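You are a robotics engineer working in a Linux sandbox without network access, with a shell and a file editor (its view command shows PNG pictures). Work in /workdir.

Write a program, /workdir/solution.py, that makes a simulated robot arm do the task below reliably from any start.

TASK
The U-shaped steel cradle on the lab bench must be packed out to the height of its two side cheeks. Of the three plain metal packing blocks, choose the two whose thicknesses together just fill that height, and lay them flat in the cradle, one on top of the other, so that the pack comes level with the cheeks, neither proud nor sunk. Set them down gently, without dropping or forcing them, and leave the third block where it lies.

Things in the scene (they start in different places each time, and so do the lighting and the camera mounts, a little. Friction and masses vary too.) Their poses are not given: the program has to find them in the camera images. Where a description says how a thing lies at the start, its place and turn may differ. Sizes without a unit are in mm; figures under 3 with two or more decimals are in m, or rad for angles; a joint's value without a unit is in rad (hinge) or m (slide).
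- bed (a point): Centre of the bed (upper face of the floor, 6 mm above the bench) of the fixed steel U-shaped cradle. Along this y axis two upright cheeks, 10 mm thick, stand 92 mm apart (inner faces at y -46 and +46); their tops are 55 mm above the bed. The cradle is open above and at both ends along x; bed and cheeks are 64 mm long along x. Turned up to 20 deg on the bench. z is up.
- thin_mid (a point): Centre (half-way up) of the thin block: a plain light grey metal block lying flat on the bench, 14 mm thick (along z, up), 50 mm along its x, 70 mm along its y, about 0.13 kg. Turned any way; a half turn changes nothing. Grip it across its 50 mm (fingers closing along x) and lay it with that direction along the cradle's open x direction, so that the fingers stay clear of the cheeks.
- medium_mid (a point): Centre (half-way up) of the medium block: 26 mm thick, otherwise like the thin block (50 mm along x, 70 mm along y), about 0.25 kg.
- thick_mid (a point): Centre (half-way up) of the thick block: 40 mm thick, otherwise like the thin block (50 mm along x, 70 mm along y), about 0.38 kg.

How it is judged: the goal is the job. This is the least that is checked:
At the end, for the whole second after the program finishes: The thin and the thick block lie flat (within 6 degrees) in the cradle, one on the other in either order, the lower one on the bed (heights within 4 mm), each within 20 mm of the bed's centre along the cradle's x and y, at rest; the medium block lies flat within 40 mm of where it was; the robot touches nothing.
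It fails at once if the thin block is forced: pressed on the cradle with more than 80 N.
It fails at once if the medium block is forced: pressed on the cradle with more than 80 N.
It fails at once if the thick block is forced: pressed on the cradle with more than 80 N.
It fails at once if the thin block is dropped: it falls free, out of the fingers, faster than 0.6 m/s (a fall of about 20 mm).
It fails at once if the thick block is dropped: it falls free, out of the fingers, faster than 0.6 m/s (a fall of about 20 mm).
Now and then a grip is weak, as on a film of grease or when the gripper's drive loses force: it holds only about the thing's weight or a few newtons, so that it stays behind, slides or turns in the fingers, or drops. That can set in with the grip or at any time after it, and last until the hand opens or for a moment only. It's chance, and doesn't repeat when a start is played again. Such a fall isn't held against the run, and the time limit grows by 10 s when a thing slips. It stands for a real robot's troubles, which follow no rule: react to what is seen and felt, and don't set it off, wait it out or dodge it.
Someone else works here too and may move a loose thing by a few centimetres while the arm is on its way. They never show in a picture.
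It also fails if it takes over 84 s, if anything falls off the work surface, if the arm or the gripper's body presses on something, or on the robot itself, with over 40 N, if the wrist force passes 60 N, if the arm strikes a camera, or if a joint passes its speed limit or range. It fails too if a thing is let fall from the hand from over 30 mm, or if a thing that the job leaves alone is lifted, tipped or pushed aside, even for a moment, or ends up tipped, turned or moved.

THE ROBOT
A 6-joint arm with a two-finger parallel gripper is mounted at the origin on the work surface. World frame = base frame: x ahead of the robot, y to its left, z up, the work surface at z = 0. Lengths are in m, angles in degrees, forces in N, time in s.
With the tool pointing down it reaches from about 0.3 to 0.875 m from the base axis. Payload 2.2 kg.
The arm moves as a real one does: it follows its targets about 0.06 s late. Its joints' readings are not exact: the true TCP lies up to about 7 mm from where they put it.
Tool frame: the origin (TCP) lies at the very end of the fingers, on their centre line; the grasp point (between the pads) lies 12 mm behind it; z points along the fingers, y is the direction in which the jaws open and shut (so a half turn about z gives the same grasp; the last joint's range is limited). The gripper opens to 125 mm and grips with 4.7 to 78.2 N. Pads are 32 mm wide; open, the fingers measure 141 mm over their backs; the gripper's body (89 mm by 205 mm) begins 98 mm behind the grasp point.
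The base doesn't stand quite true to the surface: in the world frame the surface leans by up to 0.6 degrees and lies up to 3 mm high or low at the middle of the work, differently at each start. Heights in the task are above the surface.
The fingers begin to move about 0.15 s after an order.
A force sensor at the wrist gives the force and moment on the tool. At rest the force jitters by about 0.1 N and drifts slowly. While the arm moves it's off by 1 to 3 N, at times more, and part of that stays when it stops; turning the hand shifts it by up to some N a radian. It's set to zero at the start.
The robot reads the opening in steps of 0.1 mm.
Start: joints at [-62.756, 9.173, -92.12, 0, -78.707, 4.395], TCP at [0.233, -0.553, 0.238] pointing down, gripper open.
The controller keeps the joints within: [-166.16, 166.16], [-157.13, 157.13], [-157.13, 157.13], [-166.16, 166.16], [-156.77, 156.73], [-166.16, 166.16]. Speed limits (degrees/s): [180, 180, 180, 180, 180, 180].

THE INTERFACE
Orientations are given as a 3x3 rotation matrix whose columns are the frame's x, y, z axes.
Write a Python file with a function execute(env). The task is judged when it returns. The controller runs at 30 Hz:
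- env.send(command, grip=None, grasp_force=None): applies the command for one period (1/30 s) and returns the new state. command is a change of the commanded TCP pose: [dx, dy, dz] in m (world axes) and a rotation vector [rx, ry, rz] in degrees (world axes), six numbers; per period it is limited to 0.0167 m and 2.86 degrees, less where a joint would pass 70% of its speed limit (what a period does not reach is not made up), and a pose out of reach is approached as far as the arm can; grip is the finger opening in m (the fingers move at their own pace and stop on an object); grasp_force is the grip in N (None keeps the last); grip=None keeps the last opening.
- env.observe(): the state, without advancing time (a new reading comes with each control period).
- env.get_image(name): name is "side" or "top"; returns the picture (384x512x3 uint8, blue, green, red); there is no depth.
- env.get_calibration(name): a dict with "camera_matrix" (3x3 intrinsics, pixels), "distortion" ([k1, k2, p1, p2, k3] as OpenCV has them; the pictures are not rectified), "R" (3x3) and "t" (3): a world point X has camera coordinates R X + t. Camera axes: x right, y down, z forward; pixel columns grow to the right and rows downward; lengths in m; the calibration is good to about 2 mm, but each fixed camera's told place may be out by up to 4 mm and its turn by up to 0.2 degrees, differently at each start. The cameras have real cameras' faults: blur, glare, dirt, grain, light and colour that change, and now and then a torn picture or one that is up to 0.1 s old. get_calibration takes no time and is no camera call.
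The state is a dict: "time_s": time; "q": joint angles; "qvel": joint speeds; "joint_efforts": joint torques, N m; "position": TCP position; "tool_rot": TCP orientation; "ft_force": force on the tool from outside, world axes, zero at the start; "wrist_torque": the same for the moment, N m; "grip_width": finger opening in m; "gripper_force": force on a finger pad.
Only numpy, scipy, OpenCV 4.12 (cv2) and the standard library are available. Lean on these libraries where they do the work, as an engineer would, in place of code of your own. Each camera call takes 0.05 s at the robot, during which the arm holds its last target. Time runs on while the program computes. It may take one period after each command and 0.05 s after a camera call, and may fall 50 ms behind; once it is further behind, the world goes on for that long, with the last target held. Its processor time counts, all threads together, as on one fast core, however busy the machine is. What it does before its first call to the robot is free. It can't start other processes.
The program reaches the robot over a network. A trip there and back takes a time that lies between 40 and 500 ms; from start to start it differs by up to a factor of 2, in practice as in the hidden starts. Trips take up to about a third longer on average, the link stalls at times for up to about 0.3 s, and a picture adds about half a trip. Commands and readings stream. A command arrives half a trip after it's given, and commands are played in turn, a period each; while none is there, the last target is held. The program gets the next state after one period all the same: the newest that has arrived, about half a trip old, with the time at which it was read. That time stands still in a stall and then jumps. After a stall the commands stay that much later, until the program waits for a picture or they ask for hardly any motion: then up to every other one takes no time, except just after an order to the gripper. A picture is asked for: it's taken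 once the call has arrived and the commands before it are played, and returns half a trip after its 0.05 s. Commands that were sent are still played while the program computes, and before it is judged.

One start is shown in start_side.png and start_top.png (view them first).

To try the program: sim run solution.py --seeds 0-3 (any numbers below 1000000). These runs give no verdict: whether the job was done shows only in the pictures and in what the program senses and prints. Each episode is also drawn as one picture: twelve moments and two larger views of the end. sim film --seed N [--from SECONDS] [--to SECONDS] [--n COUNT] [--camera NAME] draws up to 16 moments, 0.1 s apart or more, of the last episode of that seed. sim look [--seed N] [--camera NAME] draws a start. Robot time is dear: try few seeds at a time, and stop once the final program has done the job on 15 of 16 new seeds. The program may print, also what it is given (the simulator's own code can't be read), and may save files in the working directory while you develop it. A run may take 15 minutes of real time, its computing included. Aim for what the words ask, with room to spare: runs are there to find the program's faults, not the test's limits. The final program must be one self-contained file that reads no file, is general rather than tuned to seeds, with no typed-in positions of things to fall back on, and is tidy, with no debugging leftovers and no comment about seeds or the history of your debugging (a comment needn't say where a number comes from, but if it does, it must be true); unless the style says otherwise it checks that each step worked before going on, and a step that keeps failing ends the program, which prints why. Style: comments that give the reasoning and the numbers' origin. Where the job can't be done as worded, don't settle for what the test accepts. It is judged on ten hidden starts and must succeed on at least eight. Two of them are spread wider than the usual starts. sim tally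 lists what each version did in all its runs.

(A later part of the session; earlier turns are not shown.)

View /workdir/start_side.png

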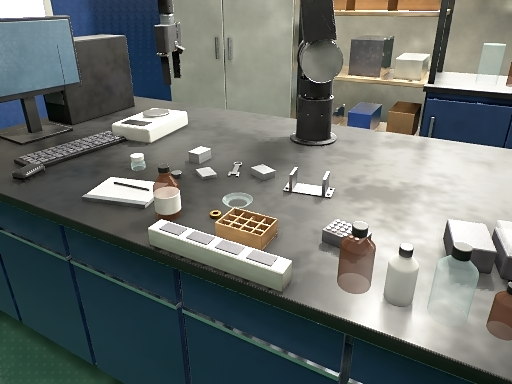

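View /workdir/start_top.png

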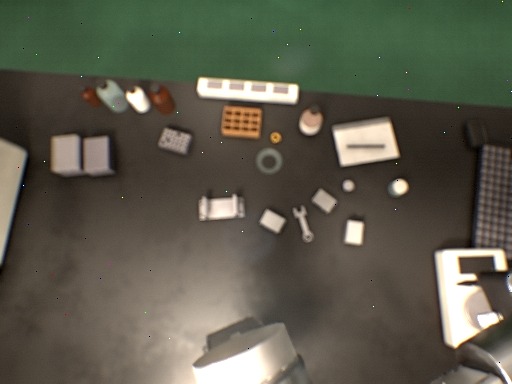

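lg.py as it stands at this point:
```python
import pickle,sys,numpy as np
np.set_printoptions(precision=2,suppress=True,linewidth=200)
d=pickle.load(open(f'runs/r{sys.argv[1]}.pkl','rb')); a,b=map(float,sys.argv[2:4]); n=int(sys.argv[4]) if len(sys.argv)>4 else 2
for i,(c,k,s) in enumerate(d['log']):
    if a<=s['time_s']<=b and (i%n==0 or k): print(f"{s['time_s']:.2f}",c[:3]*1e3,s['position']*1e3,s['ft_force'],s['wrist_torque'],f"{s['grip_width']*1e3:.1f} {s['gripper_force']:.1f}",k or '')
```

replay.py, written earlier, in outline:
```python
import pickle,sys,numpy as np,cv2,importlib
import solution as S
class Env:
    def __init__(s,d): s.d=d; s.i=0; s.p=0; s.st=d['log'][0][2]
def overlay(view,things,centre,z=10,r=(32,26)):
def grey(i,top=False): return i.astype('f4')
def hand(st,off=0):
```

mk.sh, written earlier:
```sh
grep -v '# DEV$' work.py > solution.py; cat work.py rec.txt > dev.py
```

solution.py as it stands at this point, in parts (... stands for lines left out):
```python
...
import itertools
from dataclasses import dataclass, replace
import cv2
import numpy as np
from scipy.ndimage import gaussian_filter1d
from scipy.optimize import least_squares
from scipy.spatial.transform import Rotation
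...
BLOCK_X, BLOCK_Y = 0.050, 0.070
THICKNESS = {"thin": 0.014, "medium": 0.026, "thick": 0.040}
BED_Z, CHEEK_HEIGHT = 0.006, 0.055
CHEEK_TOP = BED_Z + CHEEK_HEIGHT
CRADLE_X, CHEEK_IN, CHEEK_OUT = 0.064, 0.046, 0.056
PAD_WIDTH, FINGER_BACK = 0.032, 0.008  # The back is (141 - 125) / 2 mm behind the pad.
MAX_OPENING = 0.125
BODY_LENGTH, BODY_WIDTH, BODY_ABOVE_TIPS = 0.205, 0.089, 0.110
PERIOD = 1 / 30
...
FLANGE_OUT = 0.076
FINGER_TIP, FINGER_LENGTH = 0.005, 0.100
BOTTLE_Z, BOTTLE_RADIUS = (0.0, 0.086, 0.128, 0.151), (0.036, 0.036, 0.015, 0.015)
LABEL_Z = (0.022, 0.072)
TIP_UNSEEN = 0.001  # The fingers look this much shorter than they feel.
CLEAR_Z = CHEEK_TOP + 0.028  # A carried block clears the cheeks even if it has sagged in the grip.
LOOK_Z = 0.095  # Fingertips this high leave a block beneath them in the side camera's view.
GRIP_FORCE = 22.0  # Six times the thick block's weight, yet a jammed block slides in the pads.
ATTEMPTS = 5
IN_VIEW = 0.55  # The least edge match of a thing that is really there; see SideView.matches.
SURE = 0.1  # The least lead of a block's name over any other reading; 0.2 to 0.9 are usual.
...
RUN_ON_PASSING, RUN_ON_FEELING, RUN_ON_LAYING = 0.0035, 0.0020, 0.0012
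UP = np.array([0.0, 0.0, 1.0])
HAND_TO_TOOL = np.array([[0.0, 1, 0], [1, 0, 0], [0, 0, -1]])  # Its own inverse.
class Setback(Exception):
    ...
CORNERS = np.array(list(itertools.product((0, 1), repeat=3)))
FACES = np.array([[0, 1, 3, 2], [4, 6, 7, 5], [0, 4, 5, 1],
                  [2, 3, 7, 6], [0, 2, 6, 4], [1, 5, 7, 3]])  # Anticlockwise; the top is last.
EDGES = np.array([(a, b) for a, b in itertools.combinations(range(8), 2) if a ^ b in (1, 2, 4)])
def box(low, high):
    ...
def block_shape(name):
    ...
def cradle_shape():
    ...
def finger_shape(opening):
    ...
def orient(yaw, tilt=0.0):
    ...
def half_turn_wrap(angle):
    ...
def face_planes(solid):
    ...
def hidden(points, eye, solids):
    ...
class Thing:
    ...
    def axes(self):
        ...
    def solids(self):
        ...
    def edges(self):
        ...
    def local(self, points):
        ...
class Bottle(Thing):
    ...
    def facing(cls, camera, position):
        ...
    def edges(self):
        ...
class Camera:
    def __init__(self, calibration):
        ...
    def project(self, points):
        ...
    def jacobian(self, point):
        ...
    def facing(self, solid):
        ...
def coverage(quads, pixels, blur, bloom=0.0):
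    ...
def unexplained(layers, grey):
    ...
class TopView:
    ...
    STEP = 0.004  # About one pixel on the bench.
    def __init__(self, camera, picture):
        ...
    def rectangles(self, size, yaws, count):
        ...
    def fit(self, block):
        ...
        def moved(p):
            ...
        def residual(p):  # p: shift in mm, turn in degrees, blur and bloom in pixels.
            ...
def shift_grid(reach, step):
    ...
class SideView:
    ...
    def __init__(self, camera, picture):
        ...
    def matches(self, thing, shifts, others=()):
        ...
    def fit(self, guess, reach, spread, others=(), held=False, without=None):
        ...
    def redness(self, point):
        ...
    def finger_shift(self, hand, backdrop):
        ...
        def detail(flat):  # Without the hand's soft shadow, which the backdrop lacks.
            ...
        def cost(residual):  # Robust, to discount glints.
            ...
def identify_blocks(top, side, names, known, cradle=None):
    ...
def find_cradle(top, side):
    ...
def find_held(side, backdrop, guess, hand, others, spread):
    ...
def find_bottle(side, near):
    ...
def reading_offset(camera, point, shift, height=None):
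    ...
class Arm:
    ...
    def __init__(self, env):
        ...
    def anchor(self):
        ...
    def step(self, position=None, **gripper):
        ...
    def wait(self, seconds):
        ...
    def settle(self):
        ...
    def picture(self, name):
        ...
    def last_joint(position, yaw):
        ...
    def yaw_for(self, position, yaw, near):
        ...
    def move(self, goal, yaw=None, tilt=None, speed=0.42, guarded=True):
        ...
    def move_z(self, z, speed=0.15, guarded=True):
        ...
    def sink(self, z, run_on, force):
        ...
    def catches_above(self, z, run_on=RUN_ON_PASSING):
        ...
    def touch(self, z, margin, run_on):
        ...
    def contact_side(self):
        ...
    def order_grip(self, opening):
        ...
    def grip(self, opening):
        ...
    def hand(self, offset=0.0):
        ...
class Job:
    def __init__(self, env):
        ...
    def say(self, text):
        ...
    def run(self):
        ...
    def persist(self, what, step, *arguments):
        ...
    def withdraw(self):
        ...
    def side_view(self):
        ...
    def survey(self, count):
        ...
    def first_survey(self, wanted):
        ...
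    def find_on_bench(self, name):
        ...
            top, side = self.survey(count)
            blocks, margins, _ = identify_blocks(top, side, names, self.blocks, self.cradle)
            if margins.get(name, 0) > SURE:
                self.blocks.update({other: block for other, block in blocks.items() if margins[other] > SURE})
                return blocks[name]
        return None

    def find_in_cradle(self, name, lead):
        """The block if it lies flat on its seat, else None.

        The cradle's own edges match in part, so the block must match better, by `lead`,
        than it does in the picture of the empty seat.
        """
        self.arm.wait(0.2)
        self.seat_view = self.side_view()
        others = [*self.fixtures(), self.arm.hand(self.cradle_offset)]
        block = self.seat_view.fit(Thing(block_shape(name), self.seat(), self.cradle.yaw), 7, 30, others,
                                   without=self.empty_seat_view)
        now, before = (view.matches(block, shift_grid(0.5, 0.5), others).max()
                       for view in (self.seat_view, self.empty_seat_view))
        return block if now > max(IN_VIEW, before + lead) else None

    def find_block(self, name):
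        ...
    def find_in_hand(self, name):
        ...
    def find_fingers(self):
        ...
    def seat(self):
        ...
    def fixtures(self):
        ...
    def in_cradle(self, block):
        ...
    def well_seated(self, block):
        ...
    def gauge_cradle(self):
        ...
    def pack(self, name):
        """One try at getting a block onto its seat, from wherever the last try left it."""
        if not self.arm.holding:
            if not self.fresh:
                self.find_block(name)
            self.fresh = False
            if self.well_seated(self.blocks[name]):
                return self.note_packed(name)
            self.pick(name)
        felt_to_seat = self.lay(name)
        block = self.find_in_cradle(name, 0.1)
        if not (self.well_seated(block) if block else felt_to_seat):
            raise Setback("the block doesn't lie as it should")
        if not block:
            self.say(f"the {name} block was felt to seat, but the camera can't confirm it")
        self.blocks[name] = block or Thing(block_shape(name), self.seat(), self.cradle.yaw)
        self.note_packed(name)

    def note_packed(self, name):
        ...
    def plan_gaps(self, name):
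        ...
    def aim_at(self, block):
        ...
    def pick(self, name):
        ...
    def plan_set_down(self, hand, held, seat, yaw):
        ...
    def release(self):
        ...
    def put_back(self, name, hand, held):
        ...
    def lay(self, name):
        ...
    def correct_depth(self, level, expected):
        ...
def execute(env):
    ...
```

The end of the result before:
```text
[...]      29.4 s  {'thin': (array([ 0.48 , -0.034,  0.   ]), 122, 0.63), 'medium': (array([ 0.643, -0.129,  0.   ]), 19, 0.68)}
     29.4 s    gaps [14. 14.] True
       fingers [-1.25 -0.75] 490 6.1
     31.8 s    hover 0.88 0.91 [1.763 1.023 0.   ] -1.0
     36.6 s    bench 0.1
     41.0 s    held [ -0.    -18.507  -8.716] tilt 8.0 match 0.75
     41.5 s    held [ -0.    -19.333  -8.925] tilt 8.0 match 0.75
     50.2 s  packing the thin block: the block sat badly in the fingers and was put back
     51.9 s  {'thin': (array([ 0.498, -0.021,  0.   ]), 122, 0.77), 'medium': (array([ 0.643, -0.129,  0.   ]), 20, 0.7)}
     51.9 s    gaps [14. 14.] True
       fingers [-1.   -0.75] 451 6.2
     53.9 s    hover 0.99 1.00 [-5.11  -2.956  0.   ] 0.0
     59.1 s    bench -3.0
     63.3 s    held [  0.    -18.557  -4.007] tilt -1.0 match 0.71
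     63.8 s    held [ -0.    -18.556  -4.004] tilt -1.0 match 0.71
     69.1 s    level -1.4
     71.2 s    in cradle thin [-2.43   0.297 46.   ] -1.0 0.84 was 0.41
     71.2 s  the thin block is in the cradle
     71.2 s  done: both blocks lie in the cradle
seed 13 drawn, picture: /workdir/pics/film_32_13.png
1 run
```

```bash
cd /workdir; python3 - <<'E'
s=open('work.py').read()
def rep(a,b):
    global s
    assert s.count(a)==1,a
    s=s.replace(a,b)
rep("def find_in_cradle(self, name, lead):","def find_in_cradle(self, name, lead, spread=30):")
rep("self.cradle.yaw), 7, 30, others,","self.cradle.yaw), 7, spread, others,")
rep("        block = self.find_in_cradle(name, 0.1)\n","        block = self.find_in_cradle(name, 0.1, 0 if felt_to_seat else 30)  # If so, it kept the hand's turn.\n")
open('work.py','w').write(s)
E
sh mk.sh; sim run dev.py --seeds 20-25 | grep -v -e fingers -e gaps.*14..14 -e 'is in the'
```

```text
seed 20: ran (55.42 s, 1.79 s of it while the program computed)
  peaks (forces smoothed over 0.04 s; joint_speed as a share of its limit): {'wrist_N': 13.52, 'joint_speed': 0.39}; upsets: ['thin was moved 26 mm at 13.3 s']
  printed:
    key 32907
      2.0 s  {'thin': (array([ 0.579, -0.08 ,  0.   ]), 78, 0.57), 'medium': (array([ 0.413, -0.264,  0.   ]), 155, 0.52), 'thick': (array([ 0.44 , -0.045,  0.   ]), 96, 0.52)} [0.  0.5] lag 0.36
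      2.0 s  cradle [0.409 0.322 0.   ] 1.0 0.71
     11.5 s    offset [-1.591  5.041  1.088] -> [-16.693   1.671  -5.044]
     14.7 s    hover 0.84 0.81 [4.124 1.396 0.   ] -1.0
     21.9 s    held [ -0.     -2.014 -15.941] tilt 1.0 match 0.69
     22.5 s    held [  0.     -2.011 -15.941] tilt 1.0 match 0.71
     28.7 s    level -2.1
     33.1 s    in cradle thick [-6.887 -1.753  6.   ] 1.0 0.79 was 0.29
     33.9 s  {'thin': (array([ 0.558, -0.064,  0.   ]), 78, 0.8), 'medium': (array([ 0.412, -0.264,  0.   ]), 155, 0.65)}
     36.8 s    hover 0.92 0.85 [1.951 0.329 0.   ] 0.0
     41.8 s    bench 0.4
     46.8 s    held [ 0.    -1.707 -2.718] tilt 1.0 match 0.71
     47.2 s    held [-0.    -1.708 -2.718] tilt 1.0 match 0.72
     52.0 s    level -0.5
     53.9 s    in cradle thin [-0.668  1.313 46.   ] -1.0 0.83 was 0.50
     53.9 s  done: both blocks lie in the cradle
seed 21: ran (52.79 s, 2.14 s of it while the program computed)
  peaks (forces smoothed over 0.04 s; joint_speed as a share of its limit): {'wrist_N': 11.92, 'joint_speed': 0.42}
  printed:
    key 11956
      1.7 s  {'thin': (array([ 0.588, -0.234,  0.   ]), 11, 0.63), 'medium': (array([ 0.65 , -0.105,  0.   ]), 17, 0.53), 'thick': (array([0.45, 0.06, 0.  ]), 119, 0.53)} [ 0.5 -1.5] lag 0.30
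      1.7 s  cradle [0.588 0.109 0.   ] -17.0 0.63
      9.7 s    offset [-3.457  5.302  1.463] -> [-13.173   0.348  -2.959]
     12.2 s    hover 0.89 0.85 [-0.002 -3.676  0.   ] 0.0
     18.4 s    held [  0.     -8.023 -15.762] tilt -2.0 match 0.71
     18.8 s    held [ -0.     -8.032 -15.758] tilt -2.0 match 0.69
     23.7 s    level 1.1
     25.6 s    in cradle thick [-2.863 -1.907  6.   ] 4.0 0.74 was 0.38
     26.1 s  {'thin': (array([ 0.588, -0.234,  0.   ]), 11, 0.74), 'medium': (array([ 0.649, -0.105,  0.   ]), 17, 0.67)}
       bottle [ 0.827 -0.112  0.   ] 0.56
     28.4 s    hover 0.82 0.82 [-1.374  2.067  0.   ] 1.0
     31.7 s    bench 8.6
     31.7 s  packing the thin block: the hand came down on something
     34.2 s  {'thin': (array([ 0.588, -0.234,  0.   ]), 11, 0.69), 'medium': (array([ 0.649, -0.105,  0.   ]), 17, 0.57)}
       bottle [ 0.828 -0.112  0.   ] 0.52
     36.3 s    hover 0.79 0.79 [-1.374  2.067  0.   ] 1.0
     40.5 s    bench 0.6
     44.9 s    held [ 0.    -2.095 -2.187] tilt 0.0 match 0.60
     45.3 s    held [-0.    -2.075 -2.121] tilt -1.0 match 0.62
     49.5 s    level -0.3
     51.3 s    in cradle thin [-5.849 -1.927 46.   ] 0.0 0.62 was 0.20
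     51.3 s  done: both blocks lie in the cradle
seed 22: ran (57.53 s, 1.72 s of it while the program computed)
  peaks (forces smoothed over 0.04 s; joint_speed as a share of its limit): {'wrist_N': 11.75, 'joint_speed': 0.36}
  printed:
    key 15100
      2.7 s  {'thin': (array([ 0.661, -0.094,  0.   ]), 24, 0.71), 'medium': (array([ 0.433, -0.046,  0.   ]), 138, 0.71), 'thick': (array([ 0.496, -0.233,  0.   ]), 10, 0.77)} [-0.5  0. ] lag 0.45
      2.7 s  cradle [0.532 0.179 0.   ] 6.0 0.73
     11.9 s    offset [ 0.991  2.289 -4.634] -> [-0.504  1.722 -5.49 ]
       bottle [ 0.832 -0.118  0.   ] 0.71
     15.3 s    hover 1.01 1.00 [-0.489  0.719  0.   ] 3.0
     23.3 s    held [ -0.      0.676 -12.424] tilt -2.0 match 0.95
     23.9 s    held [  0.      0.637 -12.312] tilt -2.0 match 0.94
     30.7 s    level 0.3
     32.9 s    in cradle thick [2.07  3.004 6.   ] -3.0 1.01 was 0.38
     33.9 s  {'thin': (array([ 0.661, -0.094,  0.   ]), 24, 0.92), 'medium': (array([ 0.433, -0.046,  0.   ]), 139, 0.93)}
     36.4 s    hover 1.07 1.06 [1.331 1.042 0.   ] 0.0
     42.6 s    bench 0.5
     47.8 s    held [ 0.     0.728 -2.192] tilt 2.0 match 0.82
     48.4 s    held [-0.     0.735 -2.187] tilt 2.0 match 0.82
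     54.0 s    level 0.4
     56.0 s    in cradle thin [-7.22  -0.865 46.   ] -3.0 0.64 was 0.30
     56.0 s  done: both blocks lie in the cradle
seed 23: ran (47.23 s, 1.87 s of it while the program computed)
  peaks (forces smoothed over 0.04 s; joint_speed as a share of its limit): {'wrist_N': 16.01, 'joint_speed': 0.33}; upsets: ['thin was moved 27 mm at 3.5 s']
  printed:
    key 54683
      1.8 s  {'thin': (array([ 0.428, -0.196,  0.   ]), 71, 0.51), 'medium': (array([ 0.465, -0.013,  0.   ]), 9, 0.51), 'thick': (array([ 0.563, -0.13 ,  0.   ]), 117, 0.63)} [-0.5 -1. ] lag 0.31
      1.8 s  cradle [0.482 0.198 0.   ] -14.0 0.60
      9.3 s    offset [-1.773  6.141 -1.106] -> [-3.175  5.88  -1.744]
       bottle [ 0.814 -0.077  0.   ] 0.73
     12.1 s    hover 0.96 0.84 [ 2.711 -1.096  0.   ] 1.0
     18.8 s    held [ -0.      4.873 -15.085] tilt -3.0 match 0.90
     19.3 s    held [ -0.      4.872 -15.085] tilt -3.0 match 0.90
     24.5 s    level 0.1
     26.5 s    in cradle thick [-0.99   1.175  6.   ] 0.0 0.94 was 0.50
     27.1 s  {'thin': (array([ 0.449, -0.179,  0.   ]), 71, 0.79), 'medium': (array([ 0.465, -0.013,  0.   ]), 9, 0.79)}
     29.7 s    hover 0.85 0.82 [-1.174  2.421  0.   ] 0.0
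     34.1 s    bench 1.5
     38.7 s    held [ 0.     2.667 -3.227] tilt -2.0 match 0.77
     39.1 s    held [ 0.     3.585 -2.053] tilt -3.0 match 0.76
     43.7 s    level -0.1
     45.8 s    in cradle thin [ 3.056  2.124 46.   ] 0.0 0.74 was 0.34
     45.8 s  done: both blocks lie in the cradle
seed 24: ran (55.78 s, 1.6 s of it while the program computed)
  peaks (forces smoothed over 0.04 s; joint_speed as a share of its limit): {'wrist_N': 16.8, 'joint_speed': 0.54}; upsets: ['thin was moved 35 mm at 4.3 s']
  printed:
    key 58894
      2.3 s  {'thin': (array([ 0.535, -0.04 ,  0.   ]), 47, 0.75), 'medium': (array([ 0.656, -0.138,  0.   ]), 165, 0.75), 'thick': (array([ 0.435, -0.387,  0.   ]), 31, 0.76)} [-2.5  0.5] lag 0.40
      2.3 s  cradle [0.588 0.277 0.   ] 2.0 0.68
     10.3 s    offset [-0.102  3.467 -2.237] -> [ 3.669  4.814 -0.43 ]
     14.2 s    hover 1.03 1.02 [3.976 3.477 0.   ] 4.0
     22.7 s    held [ -0.      3.583 -15.987] tilt -1.0 match 0.74
     23.3 s    held [ -0.      3.386 -15.468] tilt -2.0 match 0.74
     29.8 s    level -0.3
     31.9 s    in cradle thick [-0.342  0.584  6.   ] 0.0 0.71 was 0.37
     32.7 s  {'thin': (array([ 0.503, -0.055,  0.   ]), 48, 0.69), 'medium': (array([ 0.656, -0.138,  0.   ]), 166, 0.93)}
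     35.1 s    hover 0.83 1.02 [-2.36  -3.444  0.   ] -2.0
     41.1 s    bench -2.1
     45.9 s    held [-0.     2.794 -3.74 ] tilt 0.0 match 0.76
     46.5 s    held [ 0.     2.793 -3.741] tilt 0.0 match 0.74
     52.3 s    level -1.2
     54.3 s    in cradle thin [-3.327  0.238 46.   ] -1.0 0.91 was 0.41
     54.3 s  done: both blocks lie in the cradle
seed 25: ran (61.88 s, 2.07 s of it while the program computed)
  peaks (forces smoothed over 0.04 s; joint_speed as a share of its limit): {'wrist_N': 17.73, 'joint_speed': 0.4}
  printed:
    key 22598
      2.0 s  {'thin': (array([ 0.643, -0.102,  0.   ]), 56, 0.18), 'medium': (array([ 0.444, -0.263,  0.   ]), 36, 0.18), 'thick': (array([ 0.52 , -0.142,  0.   ]), 96, 0.18)} [0. 0.] lag 0.35
      2.0 s  cradle [0.364 0.189 0.   ] -5.0 0.58
      9.2 s    offset [ 1.695  0.111 -4.664] -> [ 8.615  2.427 -1.987]
     12.2 s    hover 0.90 0.88 [ 0.792 -1.504  0.   ] -1.0
     19.5 s    held [ -0.     -0.058 -13.147] tilt -3.0 match 0.93
     20.0 s    held [ -0.     -0.058 -13.147] tilt -3.0 match 0.92
     26.1 s    level -1.3
     28.1 s    in cradle thick [-0.388  4.334  6.   ] -3.0 0.86 was 0.35
     28.9 s  {'thin': (array([ 0.643, -0.102,  0.   ]), 57, 0.42), 'medium': (array([ 0.444, -0.263,  0.   ]), 36, 0.89)}
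       bottle [ 0.805 -0.023  0.   ] 0.82
     32.1 s    hover 0.60 0.58 [1.021 5.503 0.   ] 2.0
     37.5 s    bench 0.1
     41.4 s  {'thin': (array([ 0.641, -0.103,  0.   ]), 56, 0.47), 'medium': (array([ 0.444, -0.263,  0.   ]), 36, 0.87)}
       bottle [ 0.805 -0.023  0.   ] 0.82
     43.6 s    hover 0.63 0.63 [1.004 5.484 0.   ] 4.0
     48.6 s    bench 0.1
     54.0 s    held [ 0.     2.26  -0.702] tilt -4.0 match 0.76
     54.4 s    held [-0.     3.101 -0.524] tilt -3.0 match 0.78
     58.5 s    level 1.7
     60.4 s    in cradle thin [ 4.332  1.127 46.   ] 0.0 0.78 was 0.33
     60.4 s  done: both blocks lie in the cradle
seed 20 drawn, picture: /workdir/pics/film_38_20.png
seed 21 drawn, picture: /workdir/pics/film_38_21.png
seed 22 drawn, picture: /workdir/pics/film_38_22.png
seed 23 drawn, picture: /workdir/pics/film_38_23.png
seed 24 drawn, picture: /workdir/pics/film_38_24.png
seed 25 drawn, picture: /workdir/pics/film_38_25.png
6 run
```

```bash
cd /workdir; python3 lg.py 11956 31.2 32.2 2; echo; python3 lg.py 22598 37.3 39.8 3; cat > t14.py <<'E'
from replay import *
import glob,re
np.set_printoptions(precision=3,suppress=True)
for f in glob.glob('runs/*.pkl'):
    key=re.findall(r'\d+',f)[0]; d,P,sc,T,V,b,c=start(key)
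    h=T.rectangles((S.CRADLE_X,.13),np.radians(np.arange(-30,31,10)),4)
    fits=[V.fit(S.Thing(S.cradle_shape(),p,y),12,15) for p,y in h]
    print(key,[f"{x.match:.2f}{'*' if np.linalg.norm(x.position-c.position)<.02 else ''}" for x in fits])
d,P,sc,T,V,b,c=start(22598); d2=start(11956)
cv2.imwrite('v.png',np.vstack([np.hstack([cv2.resize(p[3][1][110:260,120:350],None,fx=4,fy=4,interpolation=cv2.INTER_CUBIC),cv2.resize(p[0][1][110:260,150:380],None,fx=4,fy=4,interpolation=cv2.INTER_CUBIC)]) for p in (P,d2[1])]))
E
python3 t14.py
```

View /workdir/v.png

```text
31.23 [ 0.    0.   -0.22] [ 585.1  -226.19    1.43] [-0.53 -0.52  0.19] [ 0.04  0.03 -0.01] 78.0 0.0 
31.30 [ 0.    0.   -0.22] [ 585.09 -226.19    0.93] [-0.34 -0.32  0.23] [ 0.03  0.03 -0.  ] 78.0 0.0 
31.37 [ 0.    0.   -0.22] [ 585.09 -226.19    0.48] [-0.5  -0.51  0.28] [ 0.04  0.04 -0.02] 78.0 0.0 
31.43 [ 0.    0.   -0.22] [ 585.09 -226.19    0.09] [-0.39 -0.24  0.28] [0.04 0.01 0.01] 78.0 0.0 
31.47 [ 0.    0.   -0.22] [ 585.09 -226.19   -0.19] [-0.57 -0.28  0.11] [ 0.03  0.03 -0.02] 78.0 0.0 
31.56 [ 0.    0.   -0.22] [ 585.08 -226.19   -0.8 ] [-0.57 -0.4   0.16] [0.03 0.02 0.  ] 78.0 0.0 
31.63 [ 0.    0.   -0.22] [ 585.09 -226.2    -1.12] [-0.87 -0.2   1.91] [ 0.11  0.19 -0.02] 78.0 0.8 
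31.68 [ 0.    0.   -0.22] [ 585.11 -226.21   -1.18] [-0.35  0.09  4.83] [ 0.19  0.26 -0.01] 78.0 2.6 
31.77 [0.   0.   0.12] [ 585.12 -226.22   -1.22] [-1.58  0.68  8.11] [ 0.34  0.62 -0.06] 78.0 4.2 
31.82 [0.  0.  1.4] [ 585.13 -226.22   -1.24] [-1.95  0.89  9.28] [ 0.37  0.8  -0.08] 78.0 4.4 
31.88 [0.   0.   3.85] [ 585.13 -226.22   -1.27] [-2.19  1.25 11.9 ] [ 0.47  0.97 -0.09] 78.0 5.9 
31.97 [0.   0.   5.85] [ 585.13 -226.22   -1.21] [-1.94  0.83  7.43] [ 0.36  0.68 -0.07] 78.0 3.7 
32.02 [0.   0.   6.41] [ 585.13 -226.22   -1.1 ] [-1.21  0.05  1.19] [ 0.16  0.24 -0.02] 78.0 0.6 
32.10 [0.   0.   6.41] [ 583.75 -225.85    0.49] [-0.21 -0.3  -1.83] [ 0.03 -0.01 -0.01] 78.0 0.0 
32.16 [0.   0.   6.41] [ 581.33 -225.11    5.85] [-1.14 -0.12 -2.45] [ 0.04  0.06 -0.01] 78.0 0.0 
32.20 [0.   0.   6.41] [ 580.62 -224.81   12.58] [-1.66  0.16 -2.39] [0.09 0.13 0.01] 78.0 0.0 

37.30 [ 0.    0.   -0.19] [ 643.52 -100.17   -3.57] [-0.04  0.04  0.31] [-0.    0.03 -0.02] 78.0 0.0 
37.39 [ 0.    0.   -0.19] [ 643.56 -100.17   -3.82] [-0.48  0.07  1.51] [-0.01  0.19 -0.02] 78.0 0.4 
37.49 [0.   0.   0.02] [ 643.56 -100.19   -3.9 ] [-1.21  0.65  5.07] [ 0.01  0.49 -0.05] 78.0 2.3 
37.60 [0.   0.   0.38] [ 643.57 -100.19   -3.96] [-1.86  1.21  8.94] [ 0.03  0.82 -0.09] 78.0 4.3 
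37.70 [0.   0.   0.51] [ 643.57 -100.2    -4.  ] [-2.43  1.71 12.08] [ 0.05  1.04 -0.11] 78.0 5.9 
37.80 [0.   0.   0.09] [ 643.58 -100.2    -3.98] [-2.38  1.45 10.63] [ 0.    1.05 -0.12] 78.0 5.2 
37.86 [0. 0. 0.] [ 643.58 -100.2    -3.9 ] [-2.04  0.76  5.3 ] [ 0.05  0.69 -0.11] 78.0 2.5 {'grip': 0.0, 'grasp_force': 22.0}
37.89 [0. 0. 0.] [ 643.57 -100.2    -3.89] [-1.62  0.65  4.46] [ 0.03  0.59 -0.08] 78.0 2.2 
37.98 [0. 0. 0.] [ 643.57 -100.18   -3.74] [ 0.15  0.01 -0.14] [0.   0.03 0.  ] 78.0 0.0 
37.98 [0. 0. 0.] [ 643.57 -100.18   -3.74] [ 0.15  0.01 -0.14] [0.   0.03 0.  ] 78.0 0.0 
38.19 [0. 0. 0.] [ 643.3  -100.16   -1.72] [-0.11  0.01 -0.08] [ 0.02  0.   -0.01] 78.0 0.0 
38.29 [0. 0. 0.] [ 643.14 -100.13   -1.63] [-0.14  0.03 -0.04] [0.01 0.01 0.  ] 64.9 0.0 
38.39 [0. 0. 0.] [ 643.11 -100.15   -1.48] [-0.07 -0.41 -0.39] [-0.06  0.01 -0.01] 49.9 22.0 
38.48 [0. 0. 0.] [ 643.04 -100.11   -1.47] [ 0.02 -0.38 -0.81] [-0.01 -0.02 -0.  ] 49.9 22.0 
38.59 [0.   0.   0.44] [ 642.98 -100.1    -1.36] [-0.03 -0.1  -0.32] [ 0.01  0.03 -0.01] 50.0 5.1 
38.69 [0.   0.   2.97] [ 643.   -100.09   -1.29] [-0.04 -0.01 -0.27] [ 0.01  0.   -0.01] 50.0 4.3 
38.78 [0.   0.   4.85] [ 643.01 -100.09   -1.27] [-0.02 -0.09 -0.25] [-0.    0.01 -0.  ] 50.0 4.3 
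38.90 [0.   0.   4.94] [ 642.55 -100.04   -0.74] [ 0.52  0.22 -0.99] [ 0.02 -0.07  0.02] 50.0 4.3 
38.99 [0.   0.   4.94] [640.95 -99.9    4.4 ] [-0.24 -0.12 -2.79] [ 0.04  0.02 -0.  ] 49.9 4.3 
39.09 [0.   0.   0.12] [ 642.37 -100.08   19.46] [-0.86 -0.71 -0.67] [-0.02  0.04 -0.  ] 17.3 0.0 
39.20 [0.   0.   2.44] [ 645.   -100.26   38.34] [ 0.1  -0.3   0.03] [-0.01 -0.03 -0.02] 1.8 0.0 
39.29 [0.   0.   5.44] [ 644.32 -100.21   51.59] [0.13 0.08 0.02] [-0.    0.01  0.  ] 0.4 0.0 
39.39 [0.   0.   3.65] [ 646.16 -100.36   63.48] [1.   0.01 2.77] [-0.   -0.1  -0.01] 0.4 0.0 
39.50 [0.   0.   0.54] [641.22 -99.97  66.96] [-1.67 -0.09 -2.47] [ 0.02  0.2  -0.  ] 0.4 0.0 
39.58 [-0.69  0.94  0.24] [640.63 -99.78  77.96] [-0.03  0.56 -1.58] [ 0.03  0.08 -0.01] 0.4 0.0 
39.70 [-4.7   6.42  1.65] [ 646.78 -100.46   96.55] [ 1.31 -0.33  2.89] [-0.   -0.12 -0.01] 0.4 0.0 
39.79 [-7.69 10.49  2.7 ] [ 645.44 -100.24   97.54] [-0.72 -0.29  0.18] [ 0.02  0.04 -0.  ] 0.4 0.0 
1934 ['0.64*', '0.35', '0.64*', '0.33']
1393 ['0.74*', '0.31', '0.47', '0.45']
11477 ['0.81*', '0.30', '0.81*', '0.44']
32907 ['0.71*', '0.30', '0.71*', '0.45']
15100 ['0.73*', '0.27', '0.29', '0.40']
54683 ['0.59*', '0.31', '0.60*', '0.20']
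3024 ['0.71*', '0.36', '0.49', '0.22']
11956 ['0.64*', '0.25', '0.32', '0.25']
14483 ['0.75*', '0.26', '0.74*', '0.42']
16406 ['0.66*', '0.28', '0.67*', '0.40']
22598 ['0.57*', '0.32', '0.58*', '0.36']
40939 ['0.75*', '0.30', '0.52', '0.51']
36495 ['0.80*', '0.32', '0.49', '0.47']
30763 ['0.73*', '0.34', '0.49', '0.49']
62349 ['0.77*', '0.33', '0.52', '0.46']
58894 ['0.33', '0.68*', '0.44', '0.44']
12535 ['0.77*', '0.31', '0.36', '0.45']
2452 ['0.36', '0.72*', '0.43', '0.28']
28633 ['0.72*', '0.40', '0.39', '0.72*']
```

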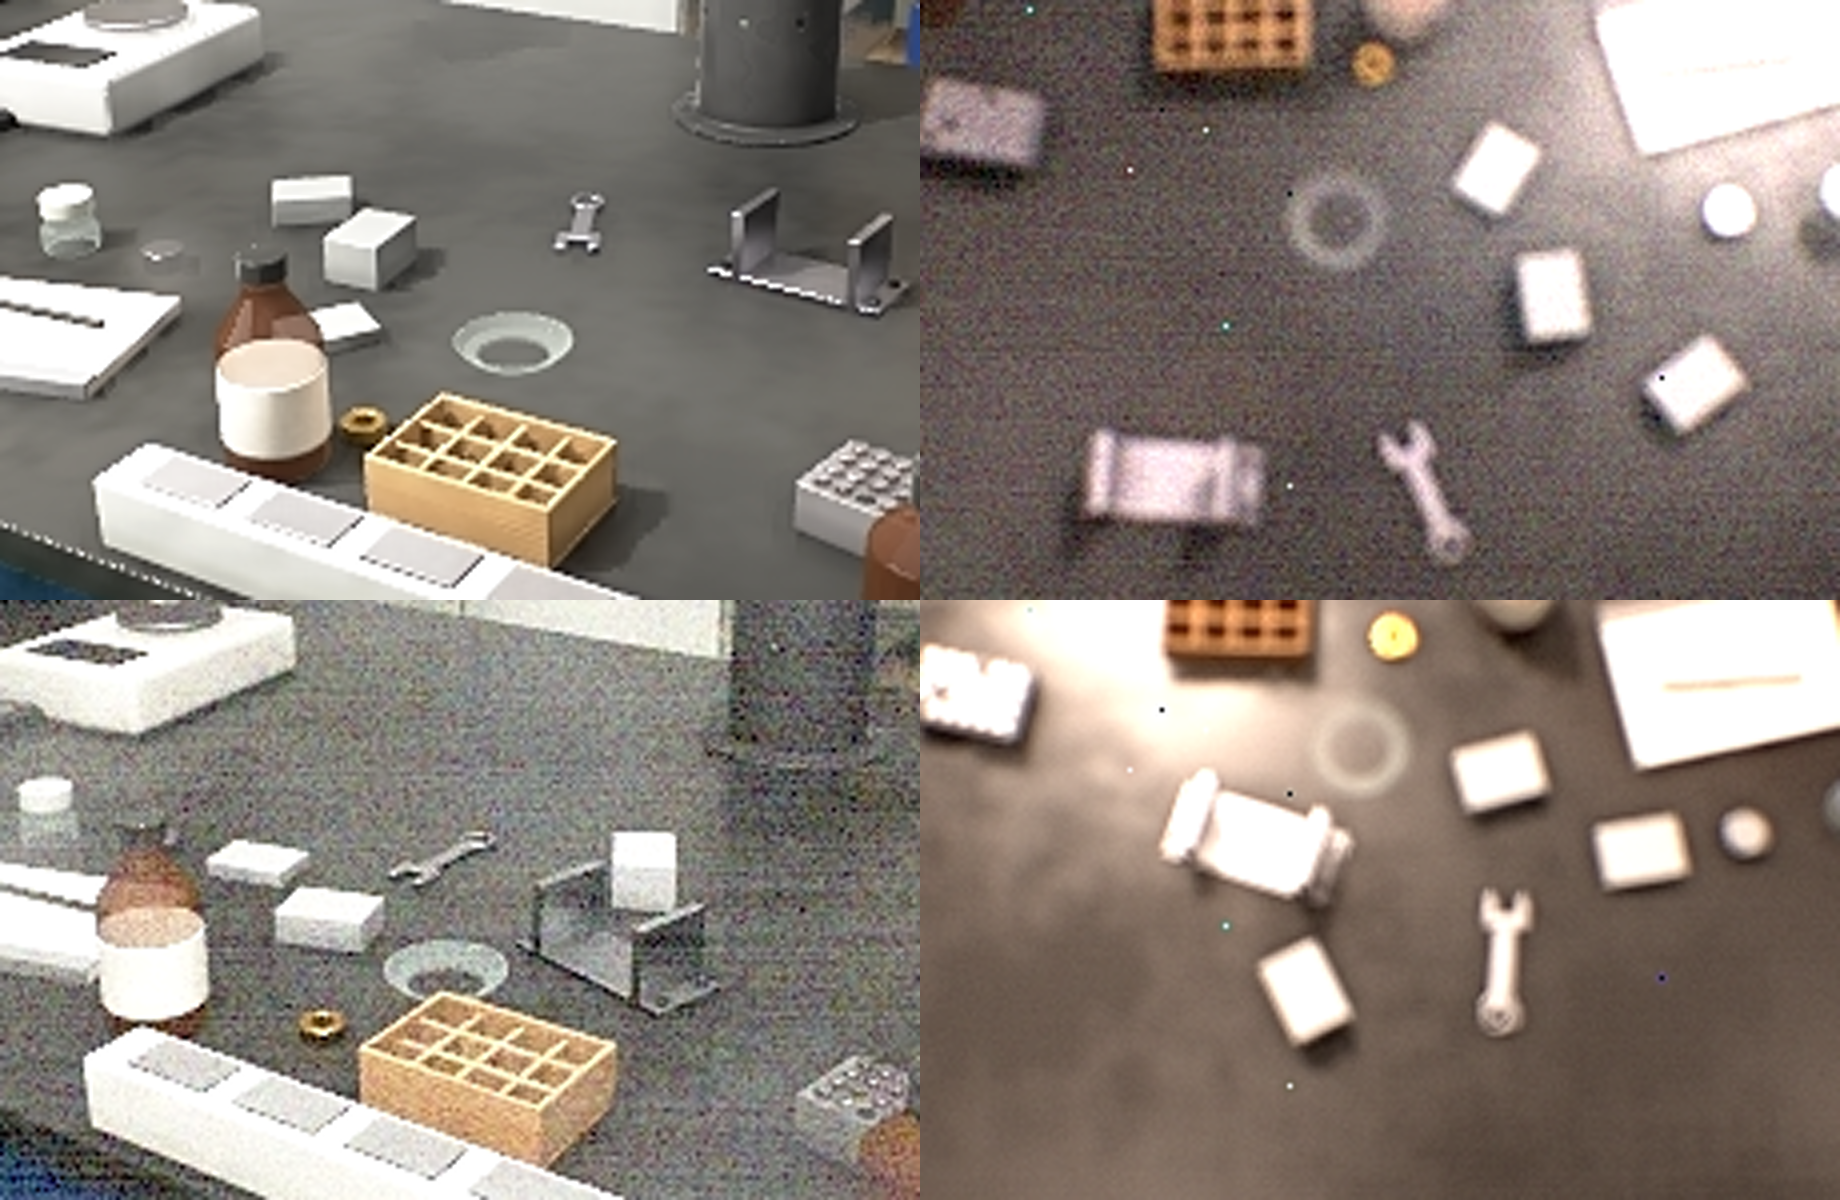

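```bash
cd /workdir; cat > t15.py <<'E'
from replay import *
d,P,sc,T,V,b,c=start(11956); print([(i,p[0],round(p[2]['time_s'],1)) for i,p in enumerate(P)])
ims=[]
for ib,i in((13,14),(16,17)):
    B=S.SideView(sc,grey(P[ib][1])); v=S.SideView(sc,grey(P[i][1])); h=hand(P[i][2]); sh=v.finger_shift(h,B); print(sh)
    ims.append(np.hstack([overlay(B,[(b['thin'],0)],h.position,r=(32,36)),overlay(v,[(h,sh)],h.position,r=(32,36))]))
cv2.imwrite('v.png',np.vstack(ims))
E
python3 t15.py
```

View /workdir/v.png

```text
[(0, 'top', 0.2), (1, 'top', 0.5), (2, 'top', 0.8), (3, 'side', 1.1), (4, 'side', 1.4), (5, 'side', 1.7), (6, 'side', 5.4), (7, 'side', 5.8), (8, 'side', 12.2), (9, 'side', 18.4), (10, 'side', 18.8), (11, 'side', 25.6), (12, 'top', 25.8), (13, 'side', 26.1), (14, 'side', 28.4), (15, 'top', 33.9), (16, 'side', 34.2), (17, 'side', 36.3), (18, 'side', 44.9), (19, 'side', 45.3), (20, 'side', 51.3)]
[-2.25 -3.25]
[-1.75 -0.5 ]
```

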